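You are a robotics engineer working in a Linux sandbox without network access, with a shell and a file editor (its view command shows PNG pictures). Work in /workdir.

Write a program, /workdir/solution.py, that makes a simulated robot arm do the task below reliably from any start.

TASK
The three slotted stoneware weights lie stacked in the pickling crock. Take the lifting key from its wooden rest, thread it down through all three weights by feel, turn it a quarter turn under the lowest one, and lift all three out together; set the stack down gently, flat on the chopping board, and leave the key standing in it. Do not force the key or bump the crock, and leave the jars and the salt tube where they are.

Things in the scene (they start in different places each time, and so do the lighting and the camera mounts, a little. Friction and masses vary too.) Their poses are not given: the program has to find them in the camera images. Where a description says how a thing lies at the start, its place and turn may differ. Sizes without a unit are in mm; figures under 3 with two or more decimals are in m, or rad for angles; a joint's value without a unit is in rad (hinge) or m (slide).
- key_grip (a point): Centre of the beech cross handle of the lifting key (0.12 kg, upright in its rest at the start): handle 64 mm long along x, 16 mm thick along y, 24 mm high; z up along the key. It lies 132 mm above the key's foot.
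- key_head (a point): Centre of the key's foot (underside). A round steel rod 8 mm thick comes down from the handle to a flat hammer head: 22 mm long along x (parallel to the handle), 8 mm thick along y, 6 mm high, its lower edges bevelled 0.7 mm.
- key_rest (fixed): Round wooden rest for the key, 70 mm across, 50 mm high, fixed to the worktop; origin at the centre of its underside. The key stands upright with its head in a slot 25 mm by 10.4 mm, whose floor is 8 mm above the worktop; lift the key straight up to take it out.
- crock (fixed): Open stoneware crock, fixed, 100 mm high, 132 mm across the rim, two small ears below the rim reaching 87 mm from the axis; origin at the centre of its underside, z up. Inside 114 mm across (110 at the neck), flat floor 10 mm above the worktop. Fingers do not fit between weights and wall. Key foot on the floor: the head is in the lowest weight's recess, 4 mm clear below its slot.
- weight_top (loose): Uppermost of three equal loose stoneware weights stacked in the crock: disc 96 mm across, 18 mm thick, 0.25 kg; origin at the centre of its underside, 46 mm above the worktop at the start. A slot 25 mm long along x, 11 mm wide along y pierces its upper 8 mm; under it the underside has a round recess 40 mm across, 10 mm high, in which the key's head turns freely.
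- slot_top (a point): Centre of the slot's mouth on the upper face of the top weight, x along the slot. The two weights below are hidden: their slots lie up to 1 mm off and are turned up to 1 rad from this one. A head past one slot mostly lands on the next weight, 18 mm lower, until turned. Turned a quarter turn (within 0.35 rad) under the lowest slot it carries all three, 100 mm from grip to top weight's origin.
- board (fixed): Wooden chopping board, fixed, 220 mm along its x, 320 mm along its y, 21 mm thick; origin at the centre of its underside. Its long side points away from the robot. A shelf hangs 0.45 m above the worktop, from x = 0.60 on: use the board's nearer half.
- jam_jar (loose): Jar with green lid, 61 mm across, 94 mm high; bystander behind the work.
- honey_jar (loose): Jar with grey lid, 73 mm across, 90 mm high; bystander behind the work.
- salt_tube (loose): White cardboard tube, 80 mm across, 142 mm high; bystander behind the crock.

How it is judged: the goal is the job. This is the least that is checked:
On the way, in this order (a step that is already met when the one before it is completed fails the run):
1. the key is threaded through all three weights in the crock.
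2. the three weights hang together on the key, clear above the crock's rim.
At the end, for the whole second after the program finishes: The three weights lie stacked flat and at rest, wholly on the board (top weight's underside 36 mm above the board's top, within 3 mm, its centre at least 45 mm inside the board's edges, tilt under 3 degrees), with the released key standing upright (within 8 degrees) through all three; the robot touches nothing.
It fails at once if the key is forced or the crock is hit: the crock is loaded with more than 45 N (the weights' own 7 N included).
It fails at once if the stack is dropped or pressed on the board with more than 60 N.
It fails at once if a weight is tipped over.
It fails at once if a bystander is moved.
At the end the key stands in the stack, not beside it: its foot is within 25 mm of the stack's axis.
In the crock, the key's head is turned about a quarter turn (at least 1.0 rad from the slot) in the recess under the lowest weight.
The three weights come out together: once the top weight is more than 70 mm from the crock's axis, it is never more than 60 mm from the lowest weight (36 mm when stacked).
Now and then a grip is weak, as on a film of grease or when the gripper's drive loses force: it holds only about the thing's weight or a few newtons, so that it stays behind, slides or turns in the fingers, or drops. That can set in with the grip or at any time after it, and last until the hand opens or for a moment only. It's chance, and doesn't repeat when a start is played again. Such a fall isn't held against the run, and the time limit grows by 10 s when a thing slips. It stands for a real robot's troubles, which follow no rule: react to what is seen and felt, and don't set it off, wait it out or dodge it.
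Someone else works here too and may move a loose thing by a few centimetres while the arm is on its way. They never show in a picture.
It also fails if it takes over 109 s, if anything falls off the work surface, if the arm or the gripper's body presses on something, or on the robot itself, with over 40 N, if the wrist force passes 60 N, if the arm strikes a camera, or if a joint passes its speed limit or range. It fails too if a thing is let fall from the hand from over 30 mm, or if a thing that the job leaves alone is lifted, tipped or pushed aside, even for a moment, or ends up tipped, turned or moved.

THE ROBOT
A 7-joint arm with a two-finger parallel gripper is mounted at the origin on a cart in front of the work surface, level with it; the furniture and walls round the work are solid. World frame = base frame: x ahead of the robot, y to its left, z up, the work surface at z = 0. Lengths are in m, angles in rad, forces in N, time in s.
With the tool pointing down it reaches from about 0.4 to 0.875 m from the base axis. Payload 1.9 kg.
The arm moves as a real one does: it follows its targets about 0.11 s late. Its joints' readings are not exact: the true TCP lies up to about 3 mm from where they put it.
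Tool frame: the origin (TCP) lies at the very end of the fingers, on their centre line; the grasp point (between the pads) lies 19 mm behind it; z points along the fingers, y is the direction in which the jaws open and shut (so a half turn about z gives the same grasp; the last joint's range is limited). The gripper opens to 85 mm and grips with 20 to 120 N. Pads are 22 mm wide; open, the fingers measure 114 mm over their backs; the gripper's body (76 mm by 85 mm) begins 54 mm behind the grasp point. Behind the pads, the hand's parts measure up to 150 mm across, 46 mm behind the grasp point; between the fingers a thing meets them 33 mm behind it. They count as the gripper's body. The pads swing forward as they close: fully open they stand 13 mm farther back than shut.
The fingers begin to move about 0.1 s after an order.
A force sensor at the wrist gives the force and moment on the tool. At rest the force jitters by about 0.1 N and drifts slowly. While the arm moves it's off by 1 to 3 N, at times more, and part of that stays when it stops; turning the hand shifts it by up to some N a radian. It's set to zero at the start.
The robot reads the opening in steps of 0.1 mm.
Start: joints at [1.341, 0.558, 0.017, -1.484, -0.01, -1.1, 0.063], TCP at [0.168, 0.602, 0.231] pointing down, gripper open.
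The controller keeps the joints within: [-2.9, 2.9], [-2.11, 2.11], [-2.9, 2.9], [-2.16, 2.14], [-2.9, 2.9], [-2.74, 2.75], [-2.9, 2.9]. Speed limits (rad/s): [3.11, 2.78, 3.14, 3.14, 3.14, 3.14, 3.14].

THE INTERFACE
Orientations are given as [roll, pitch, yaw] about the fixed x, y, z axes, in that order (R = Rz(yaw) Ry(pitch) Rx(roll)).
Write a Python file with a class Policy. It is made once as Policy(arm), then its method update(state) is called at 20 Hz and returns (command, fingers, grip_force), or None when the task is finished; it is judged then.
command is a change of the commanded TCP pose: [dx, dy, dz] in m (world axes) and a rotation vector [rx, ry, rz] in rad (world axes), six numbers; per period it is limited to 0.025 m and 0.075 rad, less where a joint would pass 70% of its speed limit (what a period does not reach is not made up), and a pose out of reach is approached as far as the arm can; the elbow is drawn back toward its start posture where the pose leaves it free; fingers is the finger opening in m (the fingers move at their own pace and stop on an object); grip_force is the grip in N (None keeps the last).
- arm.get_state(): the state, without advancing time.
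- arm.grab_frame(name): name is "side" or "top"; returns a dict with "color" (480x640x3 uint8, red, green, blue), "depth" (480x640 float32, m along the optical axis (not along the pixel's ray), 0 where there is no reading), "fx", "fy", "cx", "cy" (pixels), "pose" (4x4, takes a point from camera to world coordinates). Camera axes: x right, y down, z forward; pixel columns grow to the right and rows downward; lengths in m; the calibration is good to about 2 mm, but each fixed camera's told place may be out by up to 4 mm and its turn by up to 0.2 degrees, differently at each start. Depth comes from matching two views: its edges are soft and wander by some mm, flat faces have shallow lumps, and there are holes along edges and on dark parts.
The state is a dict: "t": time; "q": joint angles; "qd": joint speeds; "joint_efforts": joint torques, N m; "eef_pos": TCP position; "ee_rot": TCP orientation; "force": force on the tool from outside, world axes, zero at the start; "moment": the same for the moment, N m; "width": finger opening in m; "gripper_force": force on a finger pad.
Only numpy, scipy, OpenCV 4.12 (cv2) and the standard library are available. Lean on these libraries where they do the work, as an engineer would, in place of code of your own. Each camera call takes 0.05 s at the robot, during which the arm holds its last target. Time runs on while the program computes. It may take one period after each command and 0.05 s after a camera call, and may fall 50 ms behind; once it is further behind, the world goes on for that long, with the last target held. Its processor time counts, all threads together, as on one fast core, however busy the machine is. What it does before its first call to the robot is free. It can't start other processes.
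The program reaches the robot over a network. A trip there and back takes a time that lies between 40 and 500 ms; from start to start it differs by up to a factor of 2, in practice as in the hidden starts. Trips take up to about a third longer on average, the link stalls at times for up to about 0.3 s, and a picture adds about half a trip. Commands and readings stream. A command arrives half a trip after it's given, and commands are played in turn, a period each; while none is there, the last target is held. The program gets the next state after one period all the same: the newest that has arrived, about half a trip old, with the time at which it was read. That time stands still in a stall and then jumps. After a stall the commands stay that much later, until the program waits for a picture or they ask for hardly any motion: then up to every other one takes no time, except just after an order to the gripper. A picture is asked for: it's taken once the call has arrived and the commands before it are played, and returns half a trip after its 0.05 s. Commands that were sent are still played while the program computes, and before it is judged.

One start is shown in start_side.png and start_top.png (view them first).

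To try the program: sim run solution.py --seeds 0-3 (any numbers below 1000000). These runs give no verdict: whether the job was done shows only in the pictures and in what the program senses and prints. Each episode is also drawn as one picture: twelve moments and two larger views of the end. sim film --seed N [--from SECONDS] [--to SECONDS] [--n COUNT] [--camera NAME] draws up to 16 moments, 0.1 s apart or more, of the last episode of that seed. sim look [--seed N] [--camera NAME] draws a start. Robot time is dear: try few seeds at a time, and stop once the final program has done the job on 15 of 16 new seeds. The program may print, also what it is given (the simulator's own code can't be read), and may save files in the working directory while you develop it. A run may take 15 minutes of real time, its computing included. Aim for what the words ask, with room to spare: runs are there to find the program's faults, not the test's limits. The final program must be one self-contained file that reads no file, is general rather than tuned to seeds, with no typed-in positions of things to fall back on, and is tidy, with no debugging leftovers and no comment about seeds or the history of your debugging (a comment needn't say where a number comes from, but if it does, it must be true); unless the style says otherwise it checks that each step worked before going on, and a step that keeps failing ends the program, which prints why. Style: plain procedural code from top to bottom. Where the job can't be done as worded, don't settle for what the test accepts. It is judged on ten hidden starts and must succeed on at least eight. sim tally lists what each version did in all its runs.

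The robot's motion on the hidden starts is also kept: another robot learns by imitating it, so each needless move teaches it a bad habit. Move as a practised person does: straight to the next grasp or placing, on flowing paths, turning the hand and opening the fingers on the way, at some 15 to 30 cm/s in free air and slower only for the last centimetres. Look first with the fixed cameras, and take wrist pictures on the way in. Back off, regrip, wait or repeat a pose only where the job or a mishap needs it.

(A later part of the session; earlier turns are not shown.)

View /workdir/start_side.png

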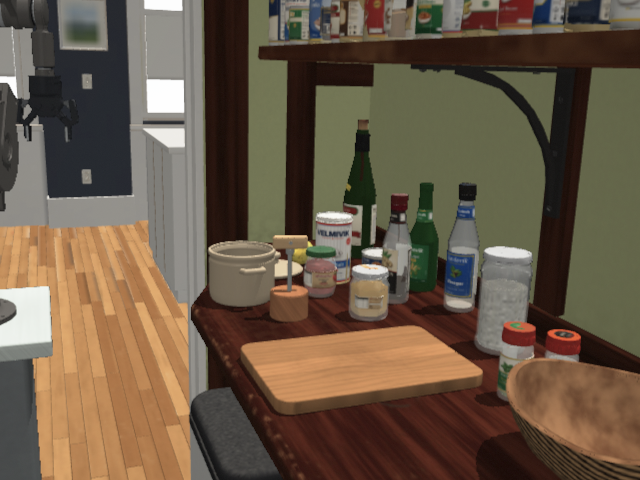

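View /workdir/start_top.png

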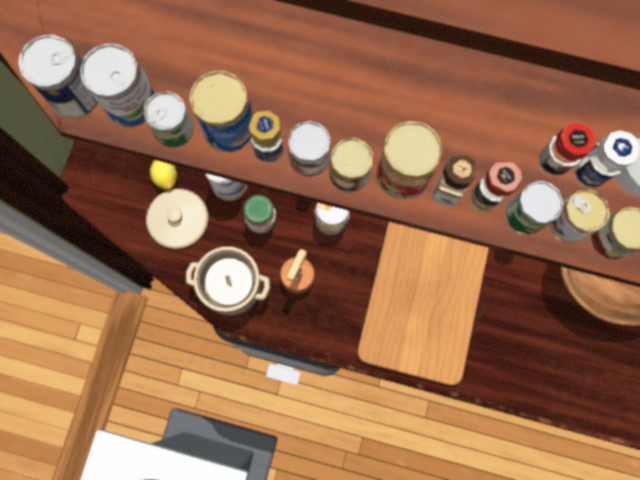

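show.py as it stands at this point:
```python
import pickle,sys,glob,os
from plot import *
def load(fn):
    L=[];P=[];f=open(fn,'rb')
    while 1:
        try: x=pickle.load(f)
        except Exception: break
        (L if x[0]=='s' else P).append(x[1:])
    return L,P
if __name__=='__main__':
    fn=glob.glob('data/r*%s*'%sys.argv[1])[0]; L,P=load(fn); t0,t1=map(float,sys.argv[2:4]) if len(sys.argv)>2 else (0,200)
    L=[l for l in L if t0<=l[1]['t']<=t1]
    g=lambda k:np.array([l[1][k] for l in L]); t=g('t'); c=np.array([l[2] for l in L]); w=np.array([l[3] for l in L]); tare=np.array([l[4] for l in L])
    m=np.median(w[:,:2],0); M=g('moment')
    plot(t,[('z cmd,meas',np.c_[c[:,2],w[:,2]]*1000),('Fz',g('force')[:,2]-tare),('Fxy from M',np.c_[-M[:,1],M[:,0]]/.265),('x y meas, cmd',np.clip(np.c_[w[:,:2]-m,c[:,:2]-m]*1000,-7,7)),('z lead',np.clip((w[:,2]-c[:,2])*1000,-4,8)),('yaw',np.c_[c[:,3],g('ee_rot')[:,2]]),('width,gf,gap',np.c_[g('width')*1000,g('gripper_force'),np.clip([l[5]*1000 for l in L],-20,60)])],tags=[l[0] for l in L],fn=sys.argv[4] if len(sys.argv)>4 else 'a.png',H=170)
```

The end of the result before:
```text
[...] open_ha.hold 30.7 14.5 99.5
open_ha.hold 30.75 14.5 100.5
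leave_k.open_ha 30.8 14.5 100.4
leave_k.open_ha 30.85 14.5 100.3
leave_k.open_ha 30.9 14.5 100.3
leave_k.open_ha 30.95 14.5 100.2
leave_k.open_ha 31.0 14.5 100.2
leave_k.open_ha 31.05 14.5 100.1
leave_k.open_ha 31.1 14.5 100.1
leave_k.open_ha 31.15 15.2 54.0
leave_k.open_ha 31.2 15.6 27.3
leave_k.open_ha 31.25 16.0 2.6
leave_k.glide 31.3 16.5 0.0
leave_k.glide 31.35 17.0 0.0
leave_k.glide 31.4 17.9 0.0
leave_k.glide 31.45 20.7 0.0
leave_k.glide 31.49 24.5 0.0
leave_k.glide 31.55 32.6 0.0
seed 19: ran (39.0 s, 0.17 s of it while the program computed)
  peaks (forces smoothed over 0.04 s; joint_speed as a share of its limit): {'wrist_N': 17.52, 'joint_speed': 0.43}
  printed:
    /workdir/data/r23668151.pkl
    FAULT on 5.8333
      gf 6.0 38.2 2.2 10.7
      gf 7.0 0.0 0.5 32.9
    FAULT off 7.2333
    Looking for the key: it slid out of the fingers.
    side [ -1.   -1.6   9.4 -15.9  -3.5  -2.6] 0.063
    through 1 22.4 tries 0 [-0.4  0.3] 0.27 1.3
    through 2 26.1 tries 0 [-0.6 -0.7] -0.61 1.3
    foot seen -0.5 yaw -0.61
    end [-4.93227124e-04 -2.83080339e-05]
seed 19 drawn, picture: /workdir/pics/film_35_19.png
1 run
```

```bash
cd /workdir && python3 show.py 23668151 4 20; sim film --seed 19 --from 5.5 --to 15 --n 16
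```

View /workdir/a.png

```text
picture: /workdir/pics/part_1_19.png
```

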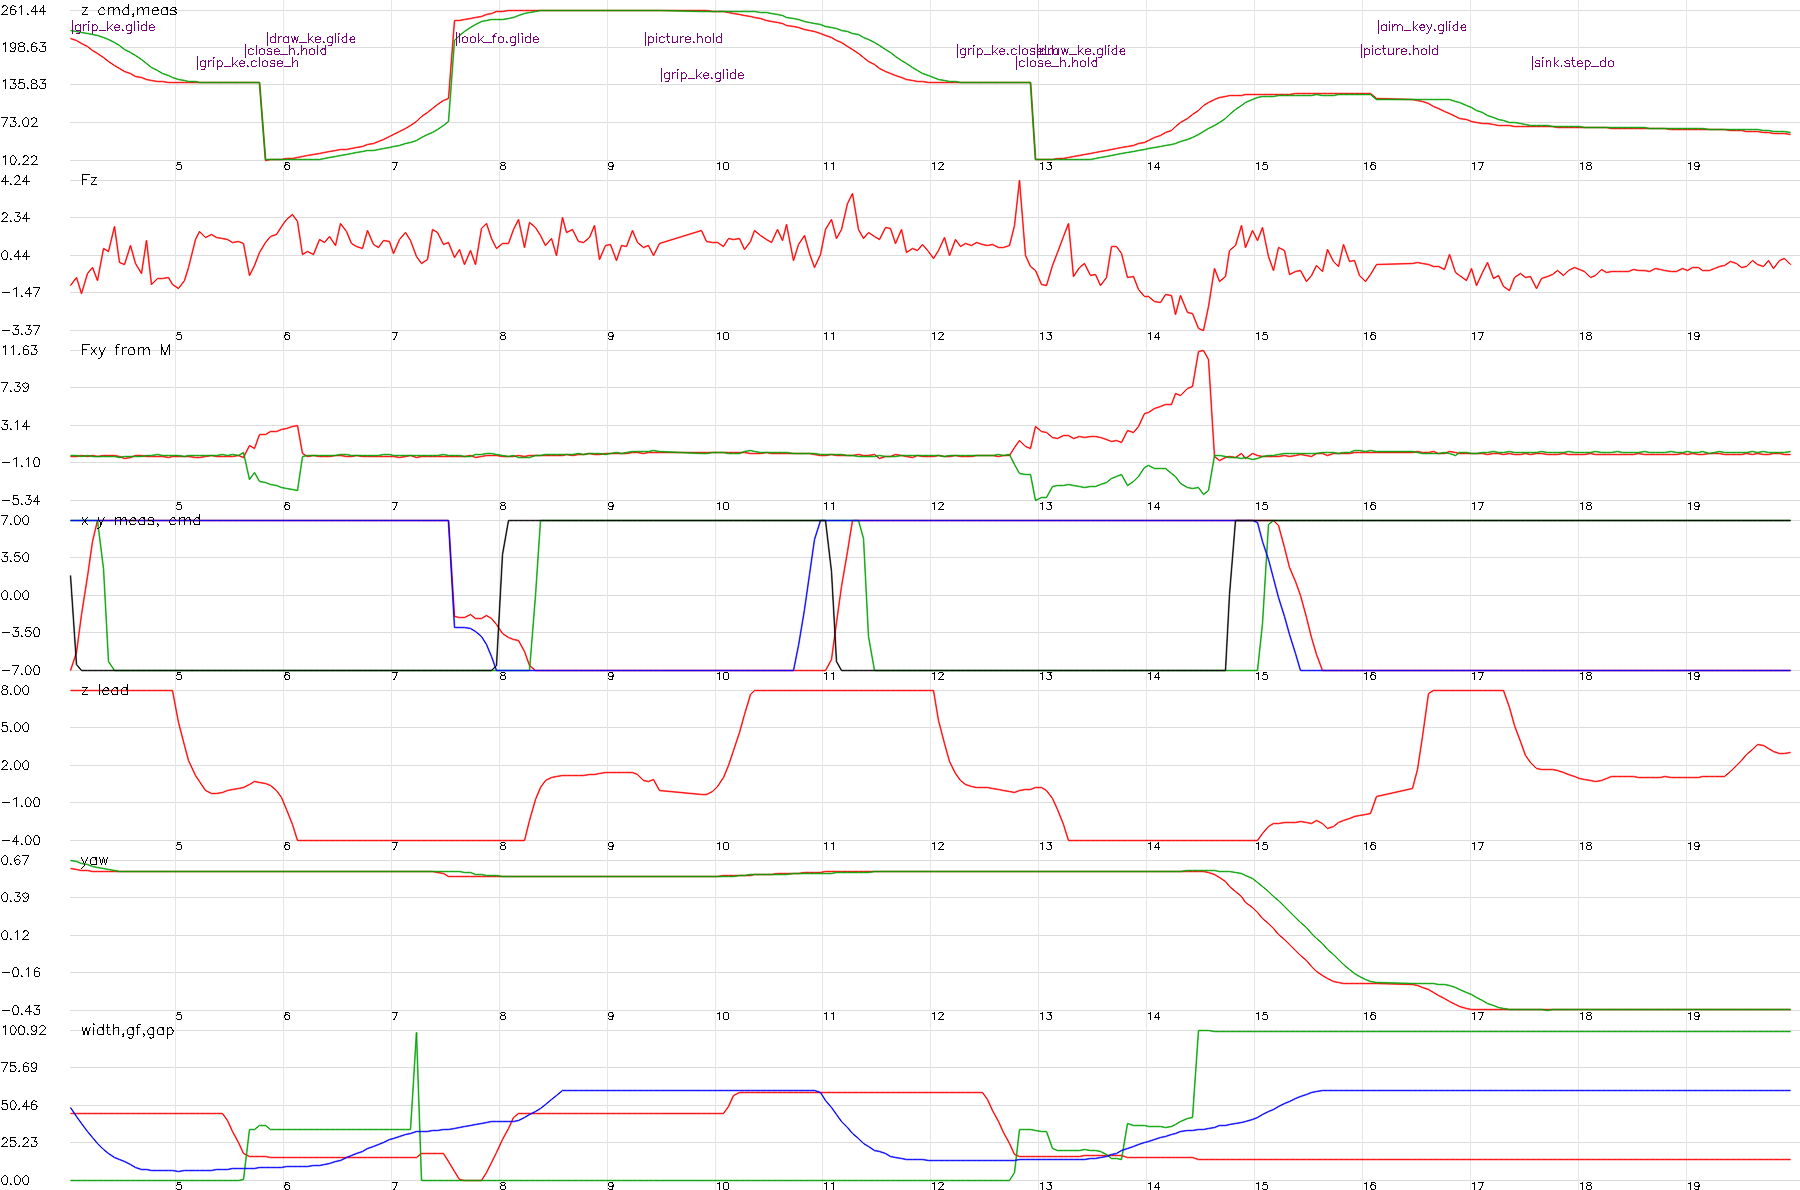

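```bash
cd /workdir && cat > fi.sh <<'E'
cd /workdir; (cat solution.py harness.txt; echo; echo "F=$3"; cat fault.txt) > dev_$1.py; sim run dev_$1.py --seeds $2
E
bash fi.sh b 20 "dict(phase='sink',when=lambda r:True,dur=60,width=.016,grease=True,out=1)"
bash fi.sh c 21 "dict(phase='lock_key',when=lambda r:True,dur=60,width=.016,grease=True,out=.028)"
bash fi.sh d 22 "dict(phase='carry_stack',when=lambda r:r.pose[1]<-.27,dur=60,width=.016,grease=True,out=-1)"
```

```text
seed 20: ran (41.68 s, 0.07 s of it while the program computed)
  peaks (forces smoothed over 0.04 s; joint_speed as a share of its limit): {'wrist_N': 11.61, 'joint_speed': 0.37}
  printed:
    /workdir/data/r23761221.pkl
    side [ 2.  -1.6  1.9 -8.  -2.5  3. ] 0.045
    FAULT on 10.2667
      gf 11.0 1.7 4.6 65.1
    through 0 11.4 tries 1 [1.  0.1] 1.0 1.5
      gf 12.0 3.8 4.4 64.0
      gf 13.0 0.5 0.9 63.1
    through 0 13.3 tries 2 [-1.5  0. ] 0.97 0.4
      gf 14.0 1.8 4.3 62.4
    through 0 15.0 tries 4 [-3.  -2.5] 0.47 -1.2
      gf 15.0 0.3 1.7 61.7
      gf 16.0 4.0 9.0 57.6
    through 0 16.1 tries 4 [-1.5 -3.1] 0.6 -4.4
    The grip is not holding: taking the key anew.
    FAULT off 16.575
    foot seen 4.7 yaw 0.6
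    through 0 20.3 tries 5 [-0.2  1.3] 0.8 0.0
    through 1 24.2 tries 0 [-0.9  0.5] 1.72 0.2
    through 2 28.9 tries 0 [-0.3  0. ] 0.37 0.2
    foot seen -2.7 yaw 0.37
    end [-0.00189948 -0.01505065]
seed 20 drawn, picture: /workdir/pics/film_36_20.png
1 run
seed 21: ran (38.99 s, 0.07 s of it while the program computed)
  peaks (forces smoothed over 0.04 s; joint_speed as a share of its limit): {'wrist_N': 16.14, 'joint_speed': 0.34}
  printed:
    /workdir/data/r23828241.pkl
    side [ -5.   -5.    4.5 -12.5  -5.   -3.5] 0.031
    through 1 16.2 tries 0 [-0.3 -0. ] -0.14 -0.2
    through 2 19.9 tries 0 [-1.1 -0.5] -0.92 -0.1
    foot seen 0.5 yaw -0.92
    FAULT on 21.5167
      gf 22.0 100.0 0.2 12.2
      gf 23.0 0.1 1.3 11.9
      gf 24.0 0.2 1.4 11.8
    The weights do not come along.
    FAULT off 24.9917
    foot seen -27.0 yaw 0.66
    The grip is not holding: taking the key anew.
    foot seen -27.0 yaw 0.66
    foot seen 0.5 yaw 0.66
    end [-0.00351479  0.00046824]
seed 21 drawn, picture: /workdir/pics/film_37_21.png
1 run
seed 22: ran (33.36 s, 0.4 s of it while the program computed)
  peaks (forces smoothed over 0.04 s; joint_speed as a share of its limit): {'wrist_N': 13.45, 'joint_speed': 0.42}
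  printed:
    /workdir/data/r23879797.pkl
    side [-1.4  2.   0.5 -3.  -3.  -0.3] 0.009
    through 0 12.5 tries 0 [0.3 0.1] 0.99 -0.6
    through 1 15.8 tries 0 [-0.1 -0.2] 1.64 0.2
    through 2 21.3 tries 1 [-0.4  0.2] -0.08 0.3
    foot seen -1.9 yaw -0.08
    FAULT on 27.8667
      gf 28.0 98.0 -7.8 126.5
    FAULT off 28.4667
    Looking for the key: it slid out of the fingers.
    Stopped: the key has fallen over and cannot be taken from above.
seed 22 drawn, picture: /workdir/pics/film_38_22.png
1 run
```

```bash
cd /workdir && python3 show.py 23761221 9 24; python3 show.py 23828241 20 34 b.png
```

View /workdir/a.png

View /workdir/b.png

View /workdir/pics/film_38_22.png

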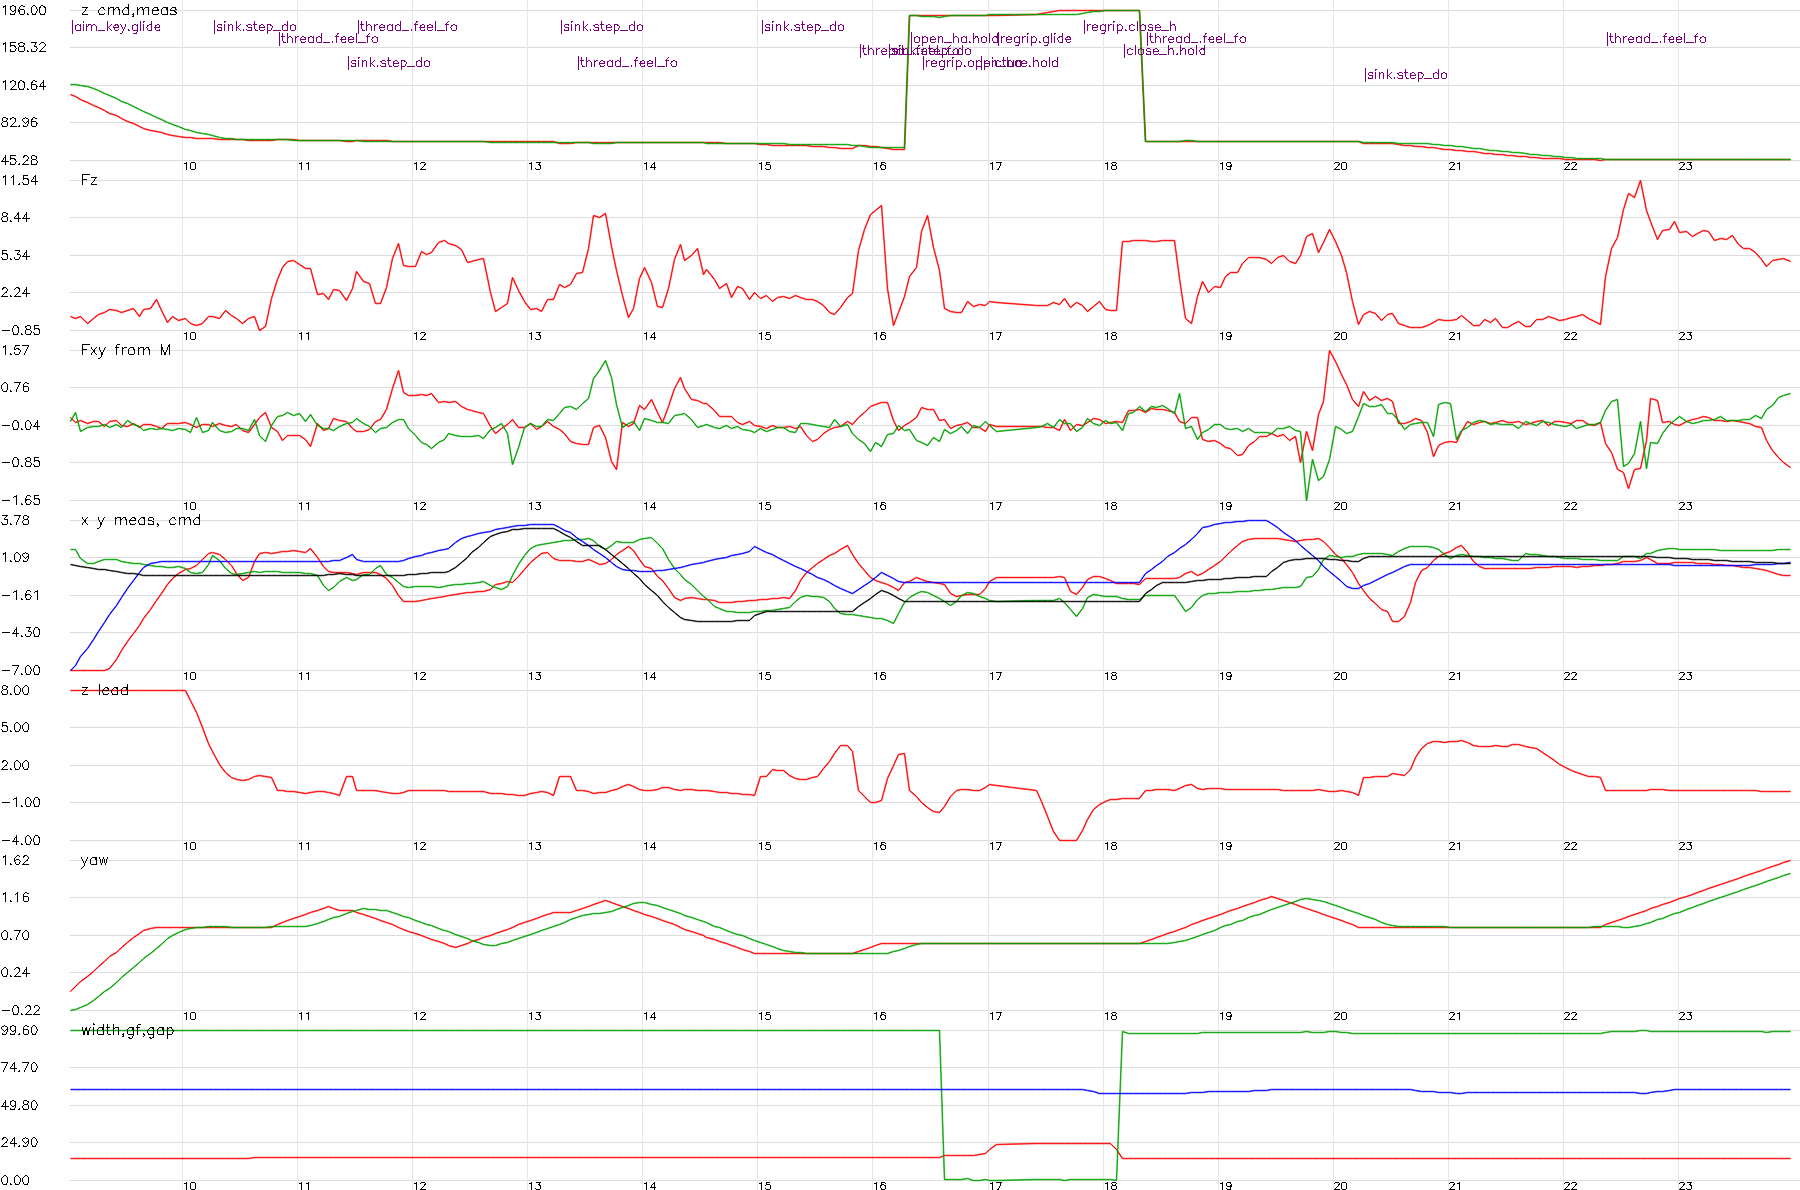

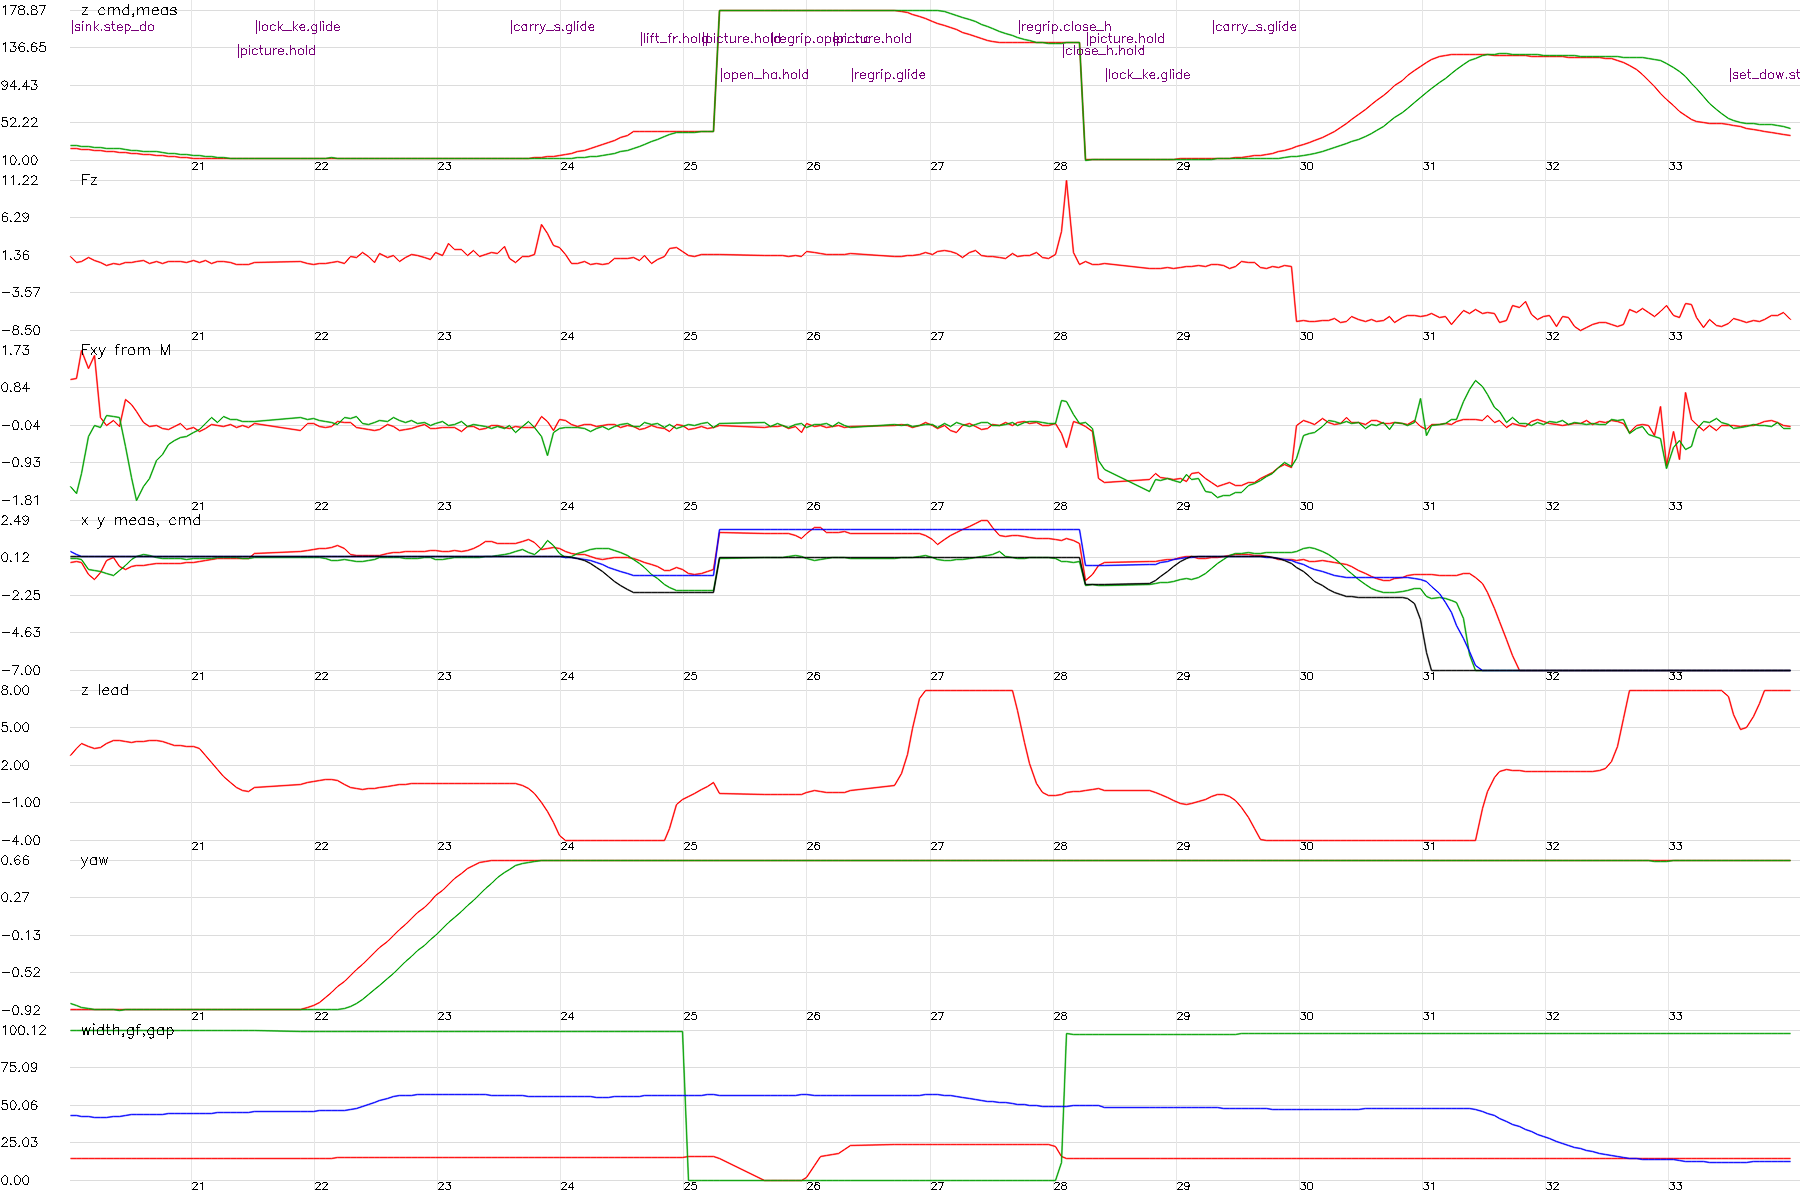

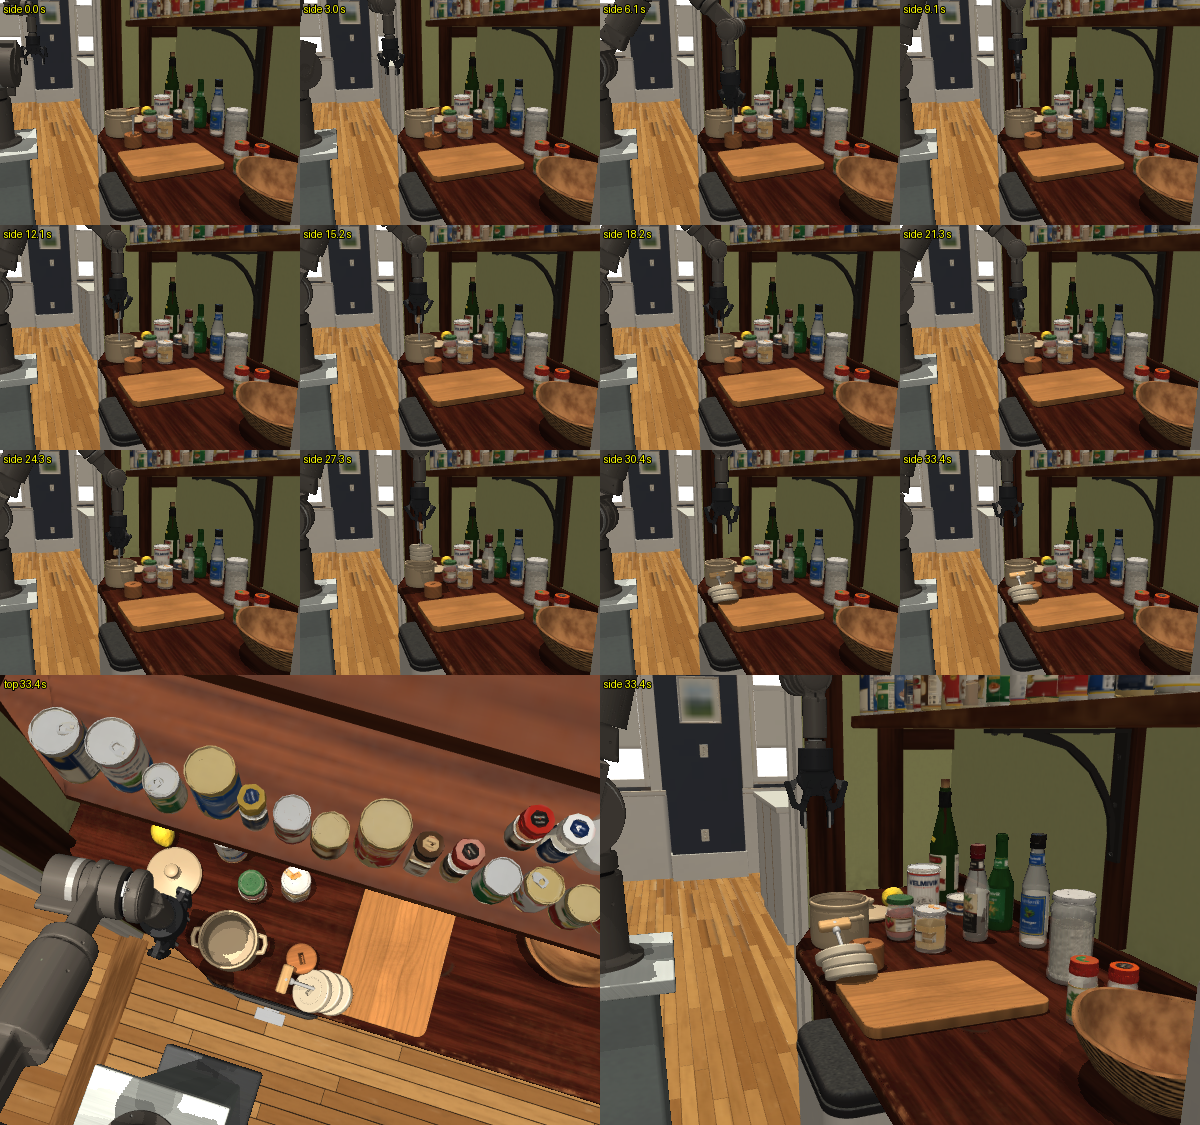

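```bash
cd /workdir && bash fi.sh e 23 "dict(phase='carry_stack',when=lambda r:r.pose[2]>.016,dur=.45,width=.016,grease=True,out=1)"
bash fi.sh f 24 "dict(phase='carry_stack',when=lambda r:r.pose[2]>.05,dur=60,width=.016,grease=True,out=.03)"
bash fi.sh g 25 "dict(phase='carry_stack',when=lambda r:r.pose[1]<-.27 and r.pose[2]<.075,dur=60,width=.016,grease=True,out=-1)"
```

```text
seed 23: ran (58.93 s, 0.19 s of it while the program computed)
  peaks (forces smoothed over 0.04 s; joint_speed as a share of its limit): {'wrist_N': 31.18, 'joint_speed': 0.59}
  printed:
    /workdir/data/r23956774.pkl
    side [-3.4  1.6  0.6 -5.6 -4.  -0. ] 0.008
    The grip is not holding: taking the key anew.
    foot seen -6.2 yaw -0.97
    through 1 37.0 tries 5 [-2.1  1.9] -0.37 0.0
    through 2 40.3 tries 0 [0.1 0.1] -1.1 0.2
    foot seen -0.7 yaw -1.1
    FAULT on 44.6167
      gf 45.0 0.4 -0.2 19.1
    FAULT off 45.075
    The weights do not come along.
    foot seen -23.8 yaw 0.48
    The grip is not holding: taking the key anew.
    foot seen -27.8 yaw 0.48
    foot seen 0.7 yaw 0.48
    end [-0.00150684  0.00070522]
seed 23 drawn, picture: /workdir/pics/film_39_23.png
1 run
seed 24: ran (39.96 s, 0.43 s of it while the program computed)
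  peaks (forces smoothed over 0.04 s; joint_speed as a share of its limit): {'wrist_N': 13.65, 'joint_speed': 0.32}
  printed:
    /workdir/data/r24023955.pkl
    side [ 4.  -5.8 -0.3  2.  -4.5 -2.4] 0.0
    through 1 15.1 tries 0 [-0.4 -0.1] 0.09 0.3
    through 2 19.0 tries 0 [-0.4 -0.3] -0.94 0.3
    foot seen -1.3 yaw -0.94
    FAULT on 23.6417
      gf 24.0 97.8 -7.8 41.7
    The weights do not come along.
    FAULT off 24.45
    Looking for the key: it slid out of the fingers.
    foot seen -17.2 yaw 0.64
    foot seen -0.6 yaw 0.67
    end [-0.00203221  0.02042608]
seed 24 drawn, picture: /workdir/pics/film_40_24.png
1 run
seed 25: ran (29.97 s, 0.53 s of it while the program computed)
  peaks (forces smoothed over 0.04 s; joint_speed as a share of its limit): {'wrist_N': 9.0, 'joint_speed': 0.35}
  printed:
    /workdir/data/r24075647.pkl
    side [ 3.   4.6 12.6 -0.4 -2.5 -0.1] 0.043
    through 1 15.4 tries 0 [-0.2 -0.5] 0.94 -1.0
    foot seen -2.1 yaw 0.94
    FAULT on 24.7167
      gf 25.0 41.3 -7.2 67.9
    FAULT off 25.2667
    Looking for the key: it slid out of the fingers.
    Stopped: the key has fallen over and cannot be taken from above.
seed 25 drawn, picture: /workdir/pics/film_41_25.png
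1 run
```

```bash
cd /workdir && python3 show.py 23956774 4 42; python3 show.py 24075647 4 30 b.png
```

View /workdir/a.png

View /workdir/b.png

View /workdir/pics/film_41_25.png

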